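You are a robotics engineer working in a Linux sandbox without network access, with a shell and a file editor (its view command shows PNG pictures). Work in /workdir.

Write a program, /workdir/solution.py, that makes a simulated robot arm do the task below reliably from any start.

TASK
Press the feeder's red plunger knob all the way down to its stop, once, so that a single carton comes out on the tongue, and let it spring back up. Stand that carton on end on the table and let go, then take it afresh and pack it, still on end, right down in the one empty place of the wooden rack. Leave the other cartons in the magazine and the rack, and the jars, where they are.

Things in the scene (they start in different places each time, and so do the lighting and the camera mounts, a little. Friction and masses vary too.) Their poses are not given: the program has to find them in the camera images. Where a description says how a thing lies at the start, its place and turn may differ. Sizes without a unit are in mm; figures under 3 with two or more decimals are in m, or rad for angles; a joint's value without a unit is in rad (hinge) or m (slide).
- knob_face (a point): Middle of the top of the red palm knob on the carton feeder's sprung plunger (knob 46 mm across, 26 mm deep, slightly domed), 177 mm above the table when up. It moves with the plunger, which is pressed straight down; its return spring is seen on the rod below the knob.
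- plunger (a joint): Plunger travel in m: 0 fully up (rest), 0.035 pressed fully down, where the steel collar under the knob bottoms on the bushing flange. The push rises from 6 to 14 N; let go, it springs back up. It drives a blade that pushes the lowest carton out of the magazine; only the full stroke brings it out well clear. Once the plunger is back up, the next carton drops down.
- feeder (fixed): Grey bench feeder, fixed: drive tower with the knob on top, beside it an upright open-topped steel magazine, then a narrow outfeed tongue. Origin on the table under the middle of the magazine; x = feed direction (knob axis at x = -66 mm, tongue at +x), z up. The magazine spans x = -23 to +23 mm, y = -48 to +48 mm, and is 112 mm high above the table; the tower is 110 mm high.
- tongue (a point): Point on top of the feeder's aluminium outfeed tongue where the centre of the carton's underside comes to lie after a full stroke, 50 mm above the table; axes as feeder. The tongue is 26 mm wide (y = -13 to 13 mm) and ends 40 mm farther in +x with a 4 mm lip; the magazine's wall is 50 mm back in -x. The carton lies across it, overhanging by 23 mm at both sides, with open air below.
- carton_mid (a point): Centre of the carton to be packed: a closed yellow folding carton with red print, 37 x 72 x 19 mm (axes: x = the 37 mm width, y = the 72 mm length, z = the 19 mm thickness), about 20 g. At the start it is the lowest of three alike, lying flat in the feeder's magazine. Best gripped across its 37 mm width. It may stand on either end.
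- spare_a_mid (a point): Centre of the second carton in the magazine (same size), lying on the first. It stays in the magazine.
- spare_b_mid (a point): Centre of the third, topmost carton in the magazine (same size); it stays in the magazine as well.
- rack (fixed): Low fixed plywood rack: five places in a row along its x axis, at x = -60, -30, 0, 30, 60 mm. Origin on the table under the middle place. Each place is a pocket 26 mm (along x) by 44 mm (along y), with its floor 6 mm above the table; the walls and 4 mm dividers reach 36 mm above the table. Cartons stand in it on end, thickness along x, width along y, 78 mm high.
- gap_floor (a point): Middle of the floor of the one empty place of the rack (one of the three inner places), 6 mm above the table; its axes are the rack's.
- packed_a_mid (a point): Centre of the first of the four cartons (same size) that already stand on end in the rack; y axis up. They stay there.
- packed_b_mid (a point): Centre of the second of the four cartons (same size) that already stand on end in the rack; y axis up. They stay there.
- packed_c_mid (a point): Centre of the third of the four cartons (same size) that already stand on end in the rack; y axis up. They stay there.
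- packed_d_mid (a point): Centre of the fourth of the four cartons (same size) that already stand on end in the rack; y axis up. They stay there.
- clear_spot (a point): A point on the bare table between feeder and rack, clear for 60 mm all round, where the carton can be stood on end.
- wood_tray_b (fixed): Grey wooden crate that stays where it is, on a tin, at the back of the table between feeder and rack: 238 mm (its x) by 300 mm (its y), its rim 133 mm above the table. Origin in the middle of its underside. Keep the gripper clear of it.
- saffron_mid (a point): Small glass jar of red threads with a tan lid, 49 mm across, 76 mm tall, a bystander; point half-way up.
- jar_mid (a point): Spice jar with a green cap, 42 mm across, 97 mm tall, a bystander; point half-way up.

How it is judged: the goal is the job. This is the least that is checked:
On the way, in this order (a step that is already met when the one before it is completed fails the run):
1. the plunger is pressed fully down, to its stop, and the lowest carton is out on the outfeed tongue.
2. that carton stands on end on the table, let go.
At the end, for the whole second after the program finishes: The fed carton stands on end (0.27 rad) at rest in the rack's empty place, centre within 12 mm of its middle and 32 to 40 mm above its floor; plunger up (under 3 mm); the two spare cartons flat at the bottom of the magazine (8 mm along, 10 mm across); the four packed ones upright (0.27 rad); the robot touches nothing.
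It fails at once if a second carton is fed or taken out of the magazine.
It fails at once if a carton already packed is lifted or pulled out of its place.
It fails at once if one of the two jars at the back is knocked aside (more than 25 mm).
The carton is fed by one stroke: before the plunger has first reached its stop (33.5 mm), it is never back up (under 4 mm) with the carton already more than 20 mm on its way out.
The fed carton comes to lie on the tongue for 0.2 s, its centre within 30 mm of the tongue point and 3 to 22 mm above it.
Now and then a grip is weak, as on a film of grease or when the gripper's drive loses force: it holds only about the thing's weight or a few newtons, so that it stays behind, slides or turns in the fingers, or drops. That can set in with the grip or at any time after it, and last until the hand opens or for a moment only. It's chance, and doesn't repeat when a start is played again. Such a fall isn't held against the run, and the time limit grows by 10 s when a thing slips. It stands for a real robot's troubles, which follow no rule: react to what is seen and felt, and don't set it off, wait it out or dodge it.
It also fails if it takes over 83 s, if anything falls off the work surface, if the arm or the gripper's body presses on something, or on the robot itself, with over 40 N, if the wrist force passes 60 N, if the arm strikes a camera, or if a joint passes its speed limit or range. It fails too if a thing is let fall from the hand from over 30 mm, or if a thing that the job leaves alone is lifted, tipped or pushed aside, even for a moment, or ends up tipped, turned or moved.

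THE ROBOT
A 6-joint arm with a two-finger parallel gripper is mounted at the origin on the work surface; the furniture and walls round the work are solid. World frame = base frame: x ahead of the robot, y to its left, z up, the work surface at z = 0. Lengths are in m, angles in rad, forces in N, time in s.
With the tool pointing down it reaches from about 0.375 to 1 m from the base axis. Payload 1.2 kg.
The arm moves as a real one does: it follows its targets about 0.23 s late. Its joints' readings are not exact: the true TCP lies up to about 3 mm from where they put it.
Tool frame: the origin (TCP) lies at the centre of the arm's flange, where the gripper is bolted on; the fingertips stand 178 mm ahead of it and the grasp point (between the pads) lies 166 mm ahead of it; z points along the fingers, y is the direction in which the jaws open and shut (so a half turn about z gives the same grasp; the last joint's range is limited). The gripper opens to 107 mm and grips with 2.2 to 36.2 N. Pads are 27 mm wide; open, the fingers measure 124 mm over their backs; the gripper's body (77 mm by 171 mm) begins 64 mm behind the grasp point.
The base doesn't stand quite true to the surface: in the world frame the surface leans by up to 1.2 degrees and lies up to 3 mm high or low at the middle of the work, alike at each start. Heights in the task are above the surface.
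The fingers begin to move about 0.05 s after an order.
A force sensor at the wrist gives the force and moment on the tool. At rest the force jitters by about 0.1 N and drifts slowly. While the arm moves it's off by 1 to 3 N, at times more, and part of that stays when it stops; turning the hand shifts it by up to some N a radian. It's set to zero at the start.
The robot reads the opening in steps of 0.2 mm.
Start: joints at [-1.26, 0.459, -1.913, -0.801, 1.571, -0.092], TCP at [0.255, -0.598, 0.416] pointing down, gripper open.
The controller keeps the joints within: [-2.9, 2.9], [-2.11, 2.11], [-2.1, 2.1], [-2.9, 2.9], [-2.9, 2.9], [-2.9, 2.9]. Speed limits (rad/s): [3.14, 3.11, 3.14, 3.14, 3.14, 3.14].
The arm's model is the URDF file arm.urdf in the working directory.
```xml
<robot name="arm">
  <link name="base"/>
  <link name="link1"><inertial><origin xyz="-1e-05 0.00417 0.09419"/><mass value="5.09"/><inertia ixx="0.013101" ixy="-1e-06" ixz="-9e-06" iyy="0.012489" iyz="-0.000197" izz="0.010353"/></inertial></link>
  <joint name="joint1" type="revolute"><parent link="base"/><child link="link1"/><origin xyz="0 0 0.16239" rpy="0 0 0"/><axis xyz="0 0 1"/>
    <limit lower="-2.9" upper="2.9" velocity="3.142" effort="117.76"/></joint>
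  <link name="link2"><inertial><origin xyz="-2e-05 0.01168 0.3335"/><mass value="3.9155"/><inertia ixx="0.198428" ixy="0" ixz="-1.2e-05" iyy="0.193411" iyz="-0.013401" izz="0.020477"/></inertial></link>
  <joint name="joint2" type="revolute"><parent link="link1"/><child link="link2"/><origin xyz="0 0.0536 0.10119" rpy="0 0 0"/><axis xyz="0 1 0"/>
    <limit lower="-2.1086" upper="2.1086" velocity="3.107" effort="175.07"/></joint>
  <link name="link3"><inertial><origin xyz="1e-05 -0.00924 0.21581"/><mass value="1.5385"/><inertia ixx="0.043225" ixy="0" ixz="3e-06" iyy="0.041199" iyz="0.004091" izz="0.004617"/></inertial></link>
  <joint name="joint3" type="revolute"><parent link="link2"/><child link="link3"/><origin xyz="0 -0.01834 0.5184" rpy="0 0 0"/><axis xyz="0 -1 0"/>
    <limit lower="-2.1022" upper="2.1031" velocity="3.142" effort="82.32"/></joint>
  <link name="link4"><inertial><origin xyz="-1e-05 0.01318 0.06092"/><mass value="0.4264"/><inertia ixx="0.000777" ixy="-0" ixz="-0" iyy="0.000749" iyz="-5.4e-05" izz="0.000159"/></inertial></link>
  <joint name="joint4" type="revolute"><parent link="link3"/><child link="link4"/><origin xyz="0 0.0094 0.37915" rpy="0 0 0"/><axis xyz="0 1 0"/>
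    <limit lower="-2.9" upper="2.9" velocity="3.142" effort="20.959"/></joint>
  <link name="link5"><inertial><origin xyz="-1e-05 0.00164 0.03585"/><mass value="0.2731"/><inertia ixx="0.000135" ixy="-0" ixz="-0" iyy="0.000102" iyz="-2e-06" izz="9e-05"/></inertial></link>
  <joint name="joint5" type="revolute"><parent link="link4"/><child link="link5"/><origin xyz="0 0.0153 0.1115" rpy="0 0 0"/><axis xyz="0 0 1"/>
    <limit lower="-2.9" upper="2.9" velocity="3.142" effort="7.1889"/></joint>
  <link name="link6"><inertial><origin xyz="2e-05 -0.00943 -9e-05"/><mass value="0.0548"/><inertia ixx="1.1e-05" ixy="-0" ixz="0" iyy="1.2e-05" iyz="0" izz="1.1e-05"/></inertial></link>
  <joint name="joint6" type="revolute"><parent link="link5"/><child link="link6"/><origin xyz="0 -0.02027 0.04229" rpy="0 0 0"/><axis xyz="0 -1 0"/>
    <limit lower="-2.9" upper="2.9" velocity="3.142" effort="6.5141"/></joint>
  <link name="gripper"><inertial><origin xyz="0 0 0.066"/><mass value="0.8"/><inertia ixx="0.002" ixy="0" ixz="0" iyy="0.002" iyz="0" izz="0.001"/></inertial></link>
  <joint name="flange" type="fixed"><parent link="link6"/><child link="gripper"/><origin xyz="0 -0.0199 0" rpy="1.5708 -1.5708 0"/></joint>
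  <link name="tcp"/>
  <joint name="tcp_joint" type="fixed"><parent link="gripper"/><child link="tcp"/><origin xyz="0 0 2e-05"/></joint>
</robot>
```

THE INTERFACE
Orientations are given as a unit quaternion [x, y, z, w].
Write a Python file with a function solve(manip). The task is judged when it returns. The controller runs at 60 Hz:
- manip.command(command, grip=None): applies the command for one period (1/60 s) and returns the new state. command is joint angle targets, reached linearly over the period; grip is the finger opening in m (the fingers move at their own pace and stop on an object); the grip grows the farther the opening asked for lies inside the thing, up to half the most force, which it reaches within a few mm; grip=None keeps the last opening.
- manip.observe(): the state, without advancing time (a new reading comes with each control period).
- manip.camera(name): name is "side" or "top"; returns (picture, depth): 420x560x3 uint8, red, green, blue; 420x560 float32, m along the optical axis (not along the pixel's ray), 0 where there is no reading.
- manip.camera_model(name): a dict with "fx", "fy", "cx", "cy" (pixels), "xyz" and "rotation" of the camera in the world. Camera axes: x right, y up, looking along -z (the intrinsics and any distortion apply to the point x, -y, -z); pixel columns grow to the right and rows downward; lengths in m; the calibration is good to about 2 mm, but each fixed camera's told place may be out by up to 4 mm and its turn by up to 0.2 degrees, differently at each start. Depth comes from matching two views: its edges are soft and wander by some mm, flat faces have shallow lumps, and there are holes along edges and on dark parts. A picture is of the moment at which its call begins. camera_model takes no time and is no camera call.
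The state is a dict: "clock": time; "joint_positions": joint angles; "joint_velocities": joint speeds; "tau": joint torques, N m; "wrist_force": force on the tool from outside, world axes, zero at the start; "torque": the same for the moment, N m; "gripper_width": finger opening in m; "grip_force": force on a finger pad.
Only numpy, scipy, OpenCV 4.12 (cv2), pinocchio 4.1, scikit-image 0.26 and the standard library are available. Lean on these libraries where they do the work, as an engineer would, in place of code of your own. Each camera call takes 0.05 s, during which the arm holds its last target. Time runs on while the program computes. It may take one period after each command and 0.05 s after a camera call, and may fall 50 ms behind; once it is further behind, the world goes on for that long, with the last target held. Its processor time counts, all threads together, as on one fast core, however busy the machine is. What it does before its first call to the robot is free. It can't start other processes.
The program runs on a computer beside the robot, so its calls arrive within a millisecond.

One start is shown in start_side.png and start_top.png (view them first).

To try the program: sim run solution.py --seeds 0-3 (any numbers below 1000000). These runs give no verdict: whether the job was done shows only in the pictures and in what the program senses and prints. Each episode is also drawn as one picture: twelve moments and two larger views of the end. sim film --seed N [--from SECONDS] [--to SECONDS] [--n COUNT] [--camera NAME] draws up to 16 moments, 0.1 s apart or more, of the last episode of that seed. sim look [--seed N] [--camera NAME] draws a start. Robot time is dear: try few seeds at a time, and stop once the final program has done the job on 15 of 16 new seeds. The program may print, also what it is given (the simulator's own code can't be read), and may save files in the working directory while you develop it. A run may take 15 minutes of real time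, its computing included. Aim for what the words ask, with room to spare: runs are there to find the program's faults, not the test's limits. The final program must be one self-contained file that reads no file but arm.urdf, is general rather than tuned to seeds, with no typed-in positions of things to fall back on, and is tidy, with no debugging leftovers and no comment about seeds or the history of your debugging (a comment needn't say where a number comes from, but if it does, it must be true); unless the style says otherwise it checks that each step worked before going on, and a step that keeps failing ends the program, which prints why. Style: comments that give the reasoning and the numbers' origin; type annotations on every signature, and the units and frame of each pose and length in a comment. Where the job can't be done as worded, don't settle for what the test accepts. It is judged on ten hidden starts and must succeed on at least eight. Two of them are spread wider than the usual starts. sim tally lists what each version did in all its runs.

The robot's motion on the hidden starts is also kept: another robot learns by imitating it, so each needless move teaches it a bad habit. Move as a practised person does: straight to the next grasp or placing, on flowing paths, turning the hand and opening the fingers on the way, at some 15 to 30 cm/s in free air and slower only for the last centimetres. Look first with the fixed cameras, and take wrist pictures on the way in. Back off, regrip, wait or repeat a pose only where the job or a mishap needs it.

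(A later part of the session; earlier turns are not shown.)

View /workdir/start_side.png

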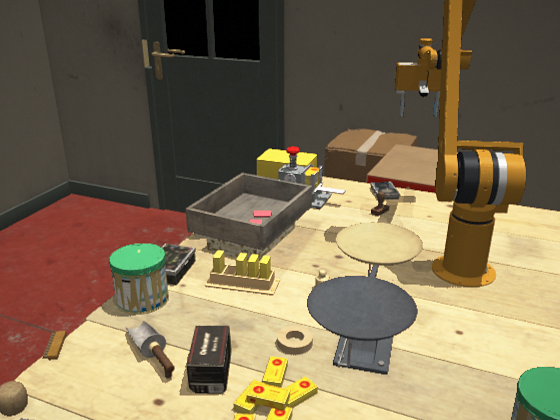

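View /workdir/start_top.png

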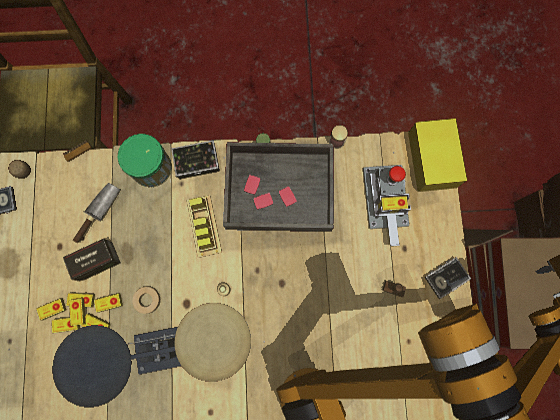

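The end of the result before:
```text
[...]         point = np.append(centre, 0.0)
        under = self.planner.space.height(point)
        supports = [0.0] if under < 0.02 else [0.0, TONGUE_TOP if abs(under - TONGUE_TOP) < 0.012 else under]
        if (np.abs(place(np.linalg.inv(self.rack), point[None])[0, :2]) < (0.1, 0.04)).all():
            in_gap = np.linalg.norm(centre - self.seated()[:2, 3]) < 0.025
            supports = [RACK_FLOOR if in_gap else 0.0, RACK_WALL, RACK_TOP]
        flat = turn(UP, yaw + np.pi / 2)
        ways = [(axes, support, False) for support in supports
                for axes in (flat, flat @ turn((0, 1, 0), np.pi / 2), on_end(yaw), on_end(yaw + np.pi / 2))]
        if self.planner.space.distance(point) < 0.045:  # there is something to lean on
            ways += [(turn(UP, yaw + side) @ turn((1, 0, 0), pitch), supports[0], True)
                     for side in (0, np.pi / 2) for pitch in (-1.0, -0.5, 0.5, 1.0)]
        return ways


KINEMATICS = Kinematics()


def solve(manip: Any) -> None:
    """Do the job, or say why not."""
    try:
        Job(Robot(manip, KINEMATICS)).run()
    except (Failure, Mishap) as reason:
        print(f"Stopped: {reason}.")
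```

```bash
cd /workdir && sed -n 1,460p solution.py
```

```bash
cd /workdir && sed -n 461,900p solution.py
```

```bash
cd /workdir && sed -n '901,$p' solution.py; cat dev.py hook.py; ls
```

```text
"""Feed one carton, stand it on end on the table, take it afresh and pack it in the rack.

Units are m, rad, N and s. A pose is a 4x4 matrix. Unless a comment says otherwise, poses and
points are in the TABLE frame: the base frame, tipped and raised so that the table is z = 0.
A "hand" pose has the tool's axes and its origin at the grasp point. A "carton" pose has its
origin in the carton's centre, x along the width, y along the length, z along the thickness.
"""
from __future__ import annotations

import itertools
from dataclasses import dataclass
from typing import Any, Callable, Sequence

import cv2
import numpy as np
import pinocchio as pin
from scipy import ndimage, optimize
from scipy.spatial.transform import Rotation

Array = np.ndarray
cv2.setNumThreads(1)

# Sizes from the task description (m).
CARTON = np.array([0.037, 0.072, 0.019])  # carton frame
KNOB_X, KNOB_TOP, STROKE = -0.066, 0.177, 0.035  # feeder frame
TONGUE_X, TONGUE_TOP = 0.073, 0.050  # feeder frame; x = magazine wall 0.023 + 0.050
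PLACES = np.array([-0.06, -0.03, 0.0, 0.03, 0.06])  # x in the rack frame
RACK_FLOOR, RACK_WALL, RACK_TOP = 0.006, 0.036, 0.078  # heights above the table
GRASP_AHEAD, TIP_AHEAD = 0.166, 0.012  # tool z: flange to grasp point, grasp point to fingertips
PAD_WIDTH, FINGER_THICK = 0.027, 0.0085  # thickness = (124 mm over the backs - 107 mm) / 2
JOINT_RANGE = np.array([2.9, 2.11, 2.1, 2.9, 2.9, 2.9])  # rad, either way
PERIOD = 1 / 60  # s

# Speeds of the grasp point (m/s). TOUCH and CREEP are low because the arm runs on for about
# 0.1 s after a contact is felt.
CRUISE, NEAR, PRESS, TOUCH, CREEP = 0.27, 0.10, 0.05, 0.022, 0.012
TURN_RATE, JOINT_RATE = 1.2, 1.5  # rad/s; the joints' limit is 3.1
MOST_TWIST = 2.7  # rad in one move; near half a turn the short way may cross joint 6's stop

JAW_PLAY = 0.024  # m added to the carton's size: 12 mm a side, twice the cameras' worst error
SQUEEZE = 0.012  # m asked for inside the carton: "a few mm" give the full grip
TOP_GRIP = 0.026  # m from a standing carton's centre up to the grasp point: 22 mm of pad bear
HOVER = RACK_TOP - RACK_FLOOR + 0.02  # m over its seat at which a carton clears its neighbours well
UP = np.array([0.0, 0.0, 1.0])


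class Failure(Exception):
    """The job cannot go on."""


class Mishap(Exception):
    """A step went wrong; the carton has to be looked for and taken again."""


class Bump(Mishap):
    """The hand ran into something."""


# ------------------------------------------------------------------------------- geometry

def pose(position: Any, rotation: Array = np.eye(3)) -> Array:
    """Pose(s) from position(s) (m) and rotation matrices, in the frame they are given in."""
    position = np.asarray(position, float)
    out = np.zeros(np.broadcast_shapes(position.shape[:-1], rotation.shape[:-2]) + (4, 4))
    out[..., :3, :3], out[..., :3, 3], out[..., 3, 3] = rotation, position, 1.0
    return out


def turn(axis: Any, angle: Any) -> Array:
    """Rotation matrices for the angle(s) (rad) about a unit axis."""
    return Rotation.from_rotvec(np.multiply.outer(angle, axis)).as_matrix()


def turning(start: Array, goal: Array, shares: Array) -> Array:
    """Rotations at these shares (N, 1) of the shortest turn from one pose to another."""
    swing = Rotation.from_matrix(start[:3, :3].T @ goal[:3, :3]).as_rotvec()
    return start[:3, :3] @ Rotation.from_rotvec(shares * swing).as_matrix()


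def shifted(poses: Array, offset: Any) -> Array:
    """The poses moved by an offset (m, in the frame the poses are given in)."""
    return pose(poses[..., :3, 3] + offset, poses[..., :3, :3])


def place(poses: Array, points: Array) -> Array:
    """Points (K, 3) (m) of each pose's own frame, in the frame the poses are given in."""
    return points @ np.swapaxes(poses[..., :3, :3], -1, -2) + poses[..., None, :3, 3]


def unit(vector: Array) -> Array:
    return vector / np.linalg.norm(vector, axis=-1, keepdims=True)


def grid(*axes: Any) -> Array:
    """All combinations of the values, one to a row."""
    return np.array(list(itertools.product(*axes)), float)


def corners(size: Any) -> Array:
    """Corners (m) of a box of this size, about its centre."""
    return grid(*[(-0.5, 0.5)] * 3) * size


def hand_axes(jaw: Array, tilt: float = 0.0) -> Array:
    """Tool rotation with the jaws along `jaw`, turned about it by `tilt` (rad) from down."""
    down = turn(jaw, tilt) @ unit(jaw * jaw[2] - UP)
    return np.column_stack([np.cross(jaw, down), jaw, down])


def on_end(yaw: Any, end: float = 1.0) -> Array:
    """Carton rotation(s): the width along `yaw` (rad), the +y or -y end up."""
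    return turn(UP, yaw) @ turn((1, 0, 0), end * np.pi / 2)


def heading(vector: Array) -> float:
    return float(np.arctan2(vector[1], vector[0]))


def is_upright(carton: Array) -> bool:
    """Whether this carton pose is on end, within the 0.26 rad beyond which it would topple."""
    return bool(abs(carton[2, 1]) > np.cos(0.26))


def resting(centre: Any, axes: Array, support: float) -> Array:
    """Carton pose over `centre` (x, y in m) with its lowest point at the height `support` (m)."""
    return pose((*centre, support + np.abs(axes[2]) @ CARTON / 2), axes)


def finger_boxes(opening: float) -> list[Array]:
    """Corners of the two fingers (m, hand frame); they reach back to the body at z = -0.064."""
    return [grid((-PAD_WIDTH / 2, PAD_WIDTH / 2),
                 (side * opening / 2, side * (opening / 2 + FINGER_THICK)), (-0.064, TIP_AHEAD))
            for side in (-1, 1)]


def finger_points(opening: float) -> Array:
    """Points over the fingers (m, hand frame), for clearance checks."""
    middle = (opening + FINGER_THICK) / 2
    return grid((-PAD_WIDTH / 2, 0, PAD_WIDTH / 2), (-middle, middle), (-0.04, -0.014, TIP_AHEAD))


def level_side(carton: Array) -> int:
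    """The short axis of this carton pose to grip across: the width, unless it is on edge."""
    return 0 if abs(carton[2, 0]) < 0.7 else 2


def grip_on(carton: Array, axis: int, flip: int, end: int, along: float, lean: float) -> Array:
    """Hand pose across one axis of a lying carton, either way round (`flip`), `along` (m)
    from its middle towards one `end` and leaning over that end by `lean` (rad)."""
    jaw = flip * carton[:3, axis]
    outward = end * carton[:3, level_side(carton) if axis == 1 else 1]
    axes = hand_axes(jaw, lean * np.sign(np.cross(jaw, UP) @ outward))
    hand = pose(carton[:3, 3] + along * outward + 0.005 * UP, axes)
    lowest = place(hand, finger_points(CARTON[axis] + JAW_PLAY))[:, 2].min()
    return shifted(hand, max(0.004 - lowest, 0) * UP)  # the fingertips stay 4 mm off the table


# The gripper's body (m, hand frame) as the cameras show it: a slab 52 mm thick, and a fitting in
# the middle of its -x side that makes up the stated 77 mm. Only the fingers' carriages come
# forward to the stated 64 mm. As corners of boxes, and as points for clearance checks.
BODY_BOXES = [grid((-0.026, 0.026), (-0.0855, 0.0855), (-0.166, -0.074)),
              grid((-0.052, -0.026), (-0.017, 0.017), (-0.115, -0.076))]
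BODY = np.vstack([
    grid(np.linspace(-0.026, 0.026, 4), np.linspace(-0.0855, 0.0855, 11), [-0.074]),
    grid((-0.026, 0.026), np.linspace(-0.0855, 0.0855, 7), (-0.1, -0.13, -0.16)),
    grid((-0.04, -0.054), (-0.017, 0.0, 0.017), (-0.074, -0.095, -0.115)),
    grid((-0.013, 0.013), (-0.06, -0.04, 0.04, 0.06), [-0.064])])
CARTON_POINTS = grid((-0.5, 0.5), (-0.5, 0.0, 0.5), (-0.5, 0.5)) * CARTON  # m, carton frame


# ----------------------------------------------------------------------------- kinematics

class Kinematics:
    """The arm's model, with the wrist folded back towards the base (joint 5 negative).

    Pointing down with the wrist stretched outwards, as at the start, the elbow's limit keeps
    the hand 0.6 m from the base; the tongue and the free table lie well inside that.
    """

    def __init__(self) -> None:
        self.model = pin.buildModelFromUrdf("arm.urdf")
        self.data = self.model.createData()
        self.tcp = self.model.getFrameId("tcp")
        self.table = np.eye(4)  # pose of the table frame in the base frame
        at = [joint.translation for joint in self.model.jointPlacements]  # m, in the parent link
        self.shoulder = at[1][2] + at[2][2]
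        self.upper, self.fore, self.wrist = at[3][2], at[4][2], at[5][2] + at[6][2]
        self.aside = sum(at[i][1] for i in range(2, 6))  # of the wrist from the base axis
        self.tool = GRASP_AHEAD - at[6][1] - self.model.frames[self.tcp].placement.translation[1]

    def hand(self, joints: Array) -> Array:
        """Hand pose at these joint angles."""
        pin.framesForwardKinematics(self.model, self.data, joints)
        flange = self.data.oMf[self.tcp].homogeneous  # base frame
        return np.linalg.inv(self.table) @ flange @ pose(GRASP_AHEAD * UP)

    def solve(self, hands: Array) -> tuple[Array, Array, Array]:
        """Joint angles (N, 6) for hand poses (N, 4, 4), and balls that cover the arm's links:
        centres (N, K, 3) and radii (K) (m). Closed form, as thousands of poses are weighed
        at once. A pose out of reach gets an elbow angle of pi, which is out of range."""
        base = self.table @ hands  # base frame, as is everything down to the return
        jaw, along = base[:, :3, 1], base[:, :3, 2]
        wrist = base[:, :3, 3] - self.tool * along
        radius = np.maximum(np.hypot(wrist[:, 0], wrist[:, 1]), self.aside)
        q1 = np.arctan2(wrist[:, 1], wrist[:, 0]) - np.arcsin(self.aside / radius)
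        out = np.column_stack([np.cos(q1), np.sin(q1), np.zeros_like(q1)])
        side = np.cross(UP, out)  # the axis of joints 2 to 4
        q5 = -np.arccos(np.clip(-np.vecdot(along, side), -1, 1))
        link4 = unit(np.cross(side, along))  # the axis of joint 5
        joint4 = wrist - self.wrist * link4
        far, high = np.vecdot(joint4, out), joint4[:, 2] - self.shoulder
        cosine = (far**2 + high**2 - self.upper**2 - self.fore**2) / (2 * self.upper * self.fore)
        bend = np.arccos(np.where(np.abs(cosine) < 0.97, cosine, -1.0))
        q2 = np.arctan2(far, high) - np.arctan2(self.fore * np.sin(bend),
                                                self.upper + self.fore * np.cos(bend))
        q4 = (np.arctan2(np.vecdot(link4, out), link4[:, 2]) - q2 - bend + np.pi) % (2 * np.pi) - np.pi
        q6 = np.arctan2(-np.vecdot(jaw, link4), -np.vecdot(jaw, np.cross(link4, along)))
        elbow = (self.upper * np.sin(q2)[:, None] * out
                 + (self.shoulder + self.upper * np.cos(q2))[:, None] * UP)
        # Radii and sideways extents of the links are read off the cameras' pictures.
        balls = [(wrist - 0.025 * along, 0.027)]
        balls += [(wrist - s * self.wrist * link4, 0.027) for s in (0.0, 0.25, 0.5, 0.75)]
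        balls += [(joint4 - s * side, 0.036) for s in (0.0, 0.04, 0.08)]
        balls += [((1 - s) * (joint4 - 0.045 * side) + s * (elbow + 0.015 * side), 0.025)
                  for s in np.linspace(0.1, 0.9, 9)]
        balls += [(elbow + s * side, 0.06) for s in (0.02, 0.07, 0.12)]
        centres = np.stack([centre for centre, _ in balls], axis=1)
        return (np.column_stack([q1, q2, -bend, q4, q5, q6]),
                place(np.linalg.inv(self.table), centres), np.array([r for _, r in balls]))

    def fold(self, start: Array, end: Array) -> Array:
        """Joint angles from `start` to `end` with the wrist folding over. The hand has to swing
        out level and back for that; its middle keeps to a smooth curve that ends downwards."""
        def middle(joints: Array) -> Array:
            return place(self.hand(joints), -0.1 * UP[None])[0]

        def miss(arm: Array, wrist: Array, point: Array) -> Array:
            return middle(np.append(arm, wrist)) - point

        a, b = middle(start), middle(end)
        rows = [start]
        for u in np.linspace(0, 1, 41)[1:]:
            point = (1 - u)**2 * a + 2 * u * (1 - u) * (b + 0.05 * UP) + u**2 * b
            wrist = start[3:] + u * (1 + u - u * u) * (end - start)[3:]
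            rows.append(np.append(optimize.root(miss, rows[-1][:3], (wrist, point)).x, wrist))
        return np.array(rows)

    @staticmethod
    def in_range(joints: Array, margin: float) -> Array:
        """Whether the joint angles keep `margin` (rad) from their limits."""
        return (np.abs(joints) < JOINT_RANGE - margin).all(-1)


# --------------------------------------------------------------------------------- vision

@dataclass
class Shot:
    """One picture with its camera."""
    colour: Array
    depth: Array  # m along the optical axis, 0 for none
    lens: Array  # fx, fy, cx, cy (pixels)
    camera: Array  # camera pose: x right, y down, z ahead
    wood: float = 0.0  # the bare table's saturation in this light

    def project(self, points: Array) -> Array:
        """Pixel (column, row) of points (m)."""
        local = (points - self.camera[:3, 3]) @ self.camera[:3, :3]
        return local[..., :2] / local[..., 2:] * self.lens[:2] + self.lens[2:]

    def rays(self, rows: Array, columns: Array) -> Array:
        """Ray of each pixel, scaled to 1 m of depth."""
        local = np.stack([(columns - self.lens[2]) / self.lens[0],
                          (rows - self.lens[3]) / self.lens[1], np.ones(np.shape(rows))], -1)
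        return local @ self.camera[:3, :3].T

    def at_height(self, mask: Array, height: float) -> Array:
        """Points (m) of the masked pixels if they lie at this height: finer than the depth."""
        rays = self.rays(*np.nonzero(mask))
        return self.camera[:3, 3] + rays * ((height - self.camera[2, 3]) / rays[:, 2:])

    def cloud(self) -> Array:
        """Point (m) of every pixel. A hole takes the nearest depth beside it, which errs
        towards larger things; a wide hole gives a point far under the table."""
        depth = np.where(self.depth > 0, self.depth, 9.0).astype(np.float32)
        depth = np.where(self.depth > 0, depth, cv2.erode(depth, np.ones((3, 3), np.uint8)))
        depth = cv2.medianBlur(depth, 3)
        return self.camera[:3, 3] + self.rays(*np.indices(depth.shape)) * depth[..., None]

    def saturation(self, window: Any) -> tuple[Array, Array]:
        """Yellow saturation of some pixels, a ratio that shade hardly alters; their brightness."""
        red, green, blue = np.moveaxis(self.colour[window].astype(np.float32), -1, 0)
        bright = np.maximum(red, green) + 2
        return (np.minimum(red, green) - blue) / bright, bright

    def gauge_wood(self, table: Array) -> None:
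        """Take the wood's saturation from where these points of the bare table (m) show."""
        columns, rows = np.clip(self.project(table), 0, np.array(self.depth.shape[::-1]) - 1).astype(int).T
        self.wood = float(np.median(self.saturation((rows, columns))[0]))

    def yellow(self, window: Any = np.s_[:, :]) -> tuple[Array, Array]:
        """How far each pixel is carton (0 to 1), and whether its colour can tell at all.

        Cartons are about 0.3 more saturated than the wood. So is the orange arm, nearly, but
        it is redder, as is the cartons' print: such pixels say nothing."""
        red, green, blue = np.moveaxis(self.colour[window].astype(np.float32), -1, 0)
        excess = self.saturation(window)[0] - self.wood
        reddish = (green < 0.80 * red) & (excess < 0.32) & (blue < 0.42 * red)
        return np.where(reddish, 0, np.clip((excess - 0.07) / 0.16, 0, 1)), ~reddish


def is_red(colour: Array) -> Array:
    """Mask of the pixels with the knob's colour."""
    return (colour[..., 0] > 70) & (colour[..., 1:].max(-1) < 0.45 * colour[..., 0])


def blobs(mask: Array, least: int) -> list[Array]:
    """Masks of the connected parts with at least this many pixels, largest first."""
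    _, labels, stats, _ = cv2.connectedComponentsWithStats(mask.astype(np.uint8))
    areas = stats[:, cv2.CC_STAT_AREA]
    return [labels == i for i in np.argsort(-areas) if i > 0 and areas[i] >= least]


def grown(mask: Array, pixels: int) -> Array:
    return cv2.dilate(mask.astype(np.uint8), np.ones((2 * pixels + 1,) * 2, np.uint8)) > 0


def long_axis(points: Array) -> tuple[Array, float, Array]:
    """Centre (m), heading of the long side (rad) and (long, short) sides (m) of the smallest
    rectangle round the points, seen from above."""
    centre, sides, degrees = cv2.minAreaRect(points[:, :2].astype(np.float32))
    yaw = np.radians(degrees) + (np.pi / 2 if sides[1] > sides[0] else 0.0)
    return np.array(centre), float(yaw), np.sort(sides)[::-1]


class Outline:
    """The yellow pixels near a point in one picture, to be compared with boxes drawn there."""

    def __init__(self, shot: Shot, centre: Array, radius: float, ignore: Array | None = None,
                 hiding: Sequence[Array] = ()) -> None:
        """Look within `radius` (m) of `centre` (m). Left out is whatever may hide a carton or be
        taken for it: things well in front, the `hiding` boxes (corners, m), the mask `ignore`."""
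        self.shot = shot
        distance = (centre - shot.camera[:3, 3]) @ shot.camera[:3, 2]
        middle, reach = shot.project(centre)[::-1], radius * shot.lens[0] / distance
        low = np.clip(middle - reach, 0, np.array(shot.depth.shape) - 2).astype(int)
        high = np.clip(middle + reach, low + 2, shot.depth.shape).astype(int)
        window = np.s_[low[0]:high[0], low[1]:high[1]]
        yellow, telling = shot.yellow(window)
        depth = shot.depth[window]
        telling &= ~grown((depth > 0) & (depth < distance - 0.075), 2)
        if ignore is not None:
            telling &= ~ignore[window]
        self.pixels = (np.argwhere(telling) + low)[:, ::-1].astype(np.float32)
        saturation, bright = shot.saturation(window)
        # The amount of yellow, unlike the ratio, mixes evenly in a pixel that an edge runs through.
        amount = np.maximum(saturation - shot.wood - 0.03, 0) * bright
        free = self.drawn(hiding, blur=2.0) == 0
        self.pixels, self.seen, amount = self.pixels[free], yellow[telling][free], amount[telling][free]
        self.amount = amount / amount.max(initial=1.0)

    def drawn(self, boxes: Sequence[Array], blur: float = 1.5) -> Array:
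        """How far the boxes (corners, m) cover each pixel, with edges `blur` pixels wide."""
        inside = np.full(len(self.pixels), -np.inf, np.float32)
        for box in boxes:
            hull = cv2.convexHull(self.shot.project(box).astype(np.float32))[:, 0]
            edges = unit(np.roll(hull, -1, axis=0) - hull)
            normals = edges[:, ::-1] * np.float32([-1, 1])
            depths = normals @ self.pixels.T - np.vecdot(normals, hull)[:, None]
            inside = np.maximum(inside, depths.min(0))
        return np.clip(0.5 + inside / blur, 0, 1)

    def shading(self, boxes: Sequence[Array]) -> Array:
        """Drawn less seen amount of yellow, with tops and sides each in their best shade."""
        tops = [box[np.argsort(box[:, 2])[4:]] for box in boxes]
        faces = np.column_stack([self.drawn(boxes), self.drawn(tops)]).astype(float)
        shades = np.linalg.solve(faces.T @ faces + 0.1 * np.eye(2), faces.T @ self.amount)
        return faces @ shades - self.amount

    def misfit(self, boxes: Sequence[Array]) -> float:
        """The share of drawn or seen yellow that is not both: 0 for a match, 1 for none.
        Under 30 pixels, a fifth of a carton, are too few to tell by."""
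        drawn = self.drawn(boxes)
        both, either = np.minimum(drawn, self.seen).sum(), np.maximum(drawn, self.seen).sum()
        return float(1 - both / either) if both > 30 else 1.0

    def spill(self, boxes: Sequence[Array]) -> float:
        """Number of yellow pixels that lie outside the boxes."""
        return float(self.seen @ (1 - self.drawn(boxes)))

    def fit(self, boxes: Callable[[Array], Sequence[Array]], spread: Any, start: Any = 0.0,
            shaded: bool = False) -> Array:
        """The values for which boxes(values) best cover the yellow. Each is expected within its
        `spread` (m or rad) of zero, which settles what the picture leaves open. `shaded` also
        uses the bright tops of standing cartons, whose sides are too dark from above."""
        spread = np.asarray(spread, float)

        def residuals(scaled: Array, blur: float, with_shades: bool) -> Array:
            now = boxes((scaled - 10) * spread)
            parts = [self.drawn(now, blur) - self.seen, 0.5 * (scaled - 10)]
            return np.concatenate(parts + ([2 * self.shading(now)] if with_shades else []))

        scaled = 10 + start / spread  # kept away from zero, as the solver's steps are relative
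        for stage in ((3.0, False), (1.5, shaded)):  # wide edges first draw the boxes in from afar
            scaled = optimize.leastsq(residuals, scaled, stage, epsfcn=1e-6, ftol=1e-3, xtol=1e-4,
                                      maxfev=10 * (len(spread) + 1), factor=0.1, full_output=True)[0]
        return (scaled - 10) * spread


def carton_box(carton: Array) -> list[Array]:
    return [place(carton, corners(CARTON))]


def depth_misfit(shot: Shot, mask: Array, carton: Array) -> float:
    """Median gap (m) between the masked pixels' depths and those of a carton at this pose."""
    mask = mask & (shot.depth > 0)
    rays = shot.rays(*np.nonzero(mask)) @ carton[:3, :3]  # carton frame, as is the eye
    eye = (shot.camera[:3, 3] - carton[:3, 3]) @ carton[:3, :3]
    entry = ((-np.sign(rays) * CARTON / 2 - eye) / rays).max(1)
    return float(np.median(np.abs(entry - shot.depth[mask]))) if mask.any() else 0.0


def nudged(start: Array, x: float, y: float, yaw: float, z: float = 0.0) -> Array:
    """A pose moved by x, y, z (m) and turned by yaw (rad) about the vertical through it."""
    return pose(start[:3, 3] + (x, y, z), turn(UP, yaw) @ start[:3, :3])


def slid(held: Array, values: Array) -> Array:
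    """A carton pose in the hand frame, pivoted on the pads by values[3] (rad) and shifted by
    values[:3] (m, hand frame)."""
    return pose(values[:3], turn((0, 1, 0), values[3])) @ held


def find_table(top: Shot) -> tuple[Array, float]:
    """Pose of the table in the base frame from a shot in that frame, and the factor that puts
    the depth right. The depth gives the lean well but the height only to 8 mm; the height is
    stated to be within 3 mm of zero at the middle of the work, and is felt later."""
    points = top.cloud()[::3, ::3].reshape(-1, 3)
    points = points[(np.abs(points[:, 2]) < 0.03) & (points[:, 0] > 0.2)
                    & (points[:, 0] < 0.8) & (np.abs(points[:, 1]) < 0.45)]  # where the arm works
    middle = np.append(points[:, :2].mean(0), 0.0)
    terms = np.column_stack([points[:, :2] - middle[:2], np.ones(len(points))])
    keep = np.ones(len(points), bool)
    for _ in range(6):
        plane = np.linalg.lstsq(terms[keep], points[keep, 2], rcond=None)[0]
        off = points[:, 2] - terms @ plane
        keep = np.abs(off) < 2.5 * off[keep].std()
    lean = Rotation.from_rotvec([plane[1], -plane[0], 0.0]).as_matrix()
    return pose(middle - lean @ middle, lean), top.camera[2, 3] / (top.camera[2, 3] - plane[2])


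def find_feeder(top: Shot, height: Array) -> Array:
    """Feeder pose: the knob fixes its place, the cartons beside it and the tongue its turn."""
    is_grey = np.ptp(top.colour, axis=-1) < 0.2 * top.colour.max(-1)
    yellow = top.yellow()[0] > 0.5
    stack_top = TONGUE_TOP + 3 * CARTON[2]
    stacks = top.at_height(yellow & (np.abs(height - stack_top) < 0.02), stack_top)
    greys = top.at_height(is_grey & (height > 0.02) & (height < 0.075), TONGUE_TOP)
    for blob in blobs(is_red(top.colour) & grown(np.abs(height - KNOB_TOP) < 0.025, 5), 80):
        rim = top.at_height(ndimage.binary_fill_holes(blob), KNOB_TOP - 0.009)  # under the dome
        knob = np.append(rim[:, :2].mean(0), 0.0)
```

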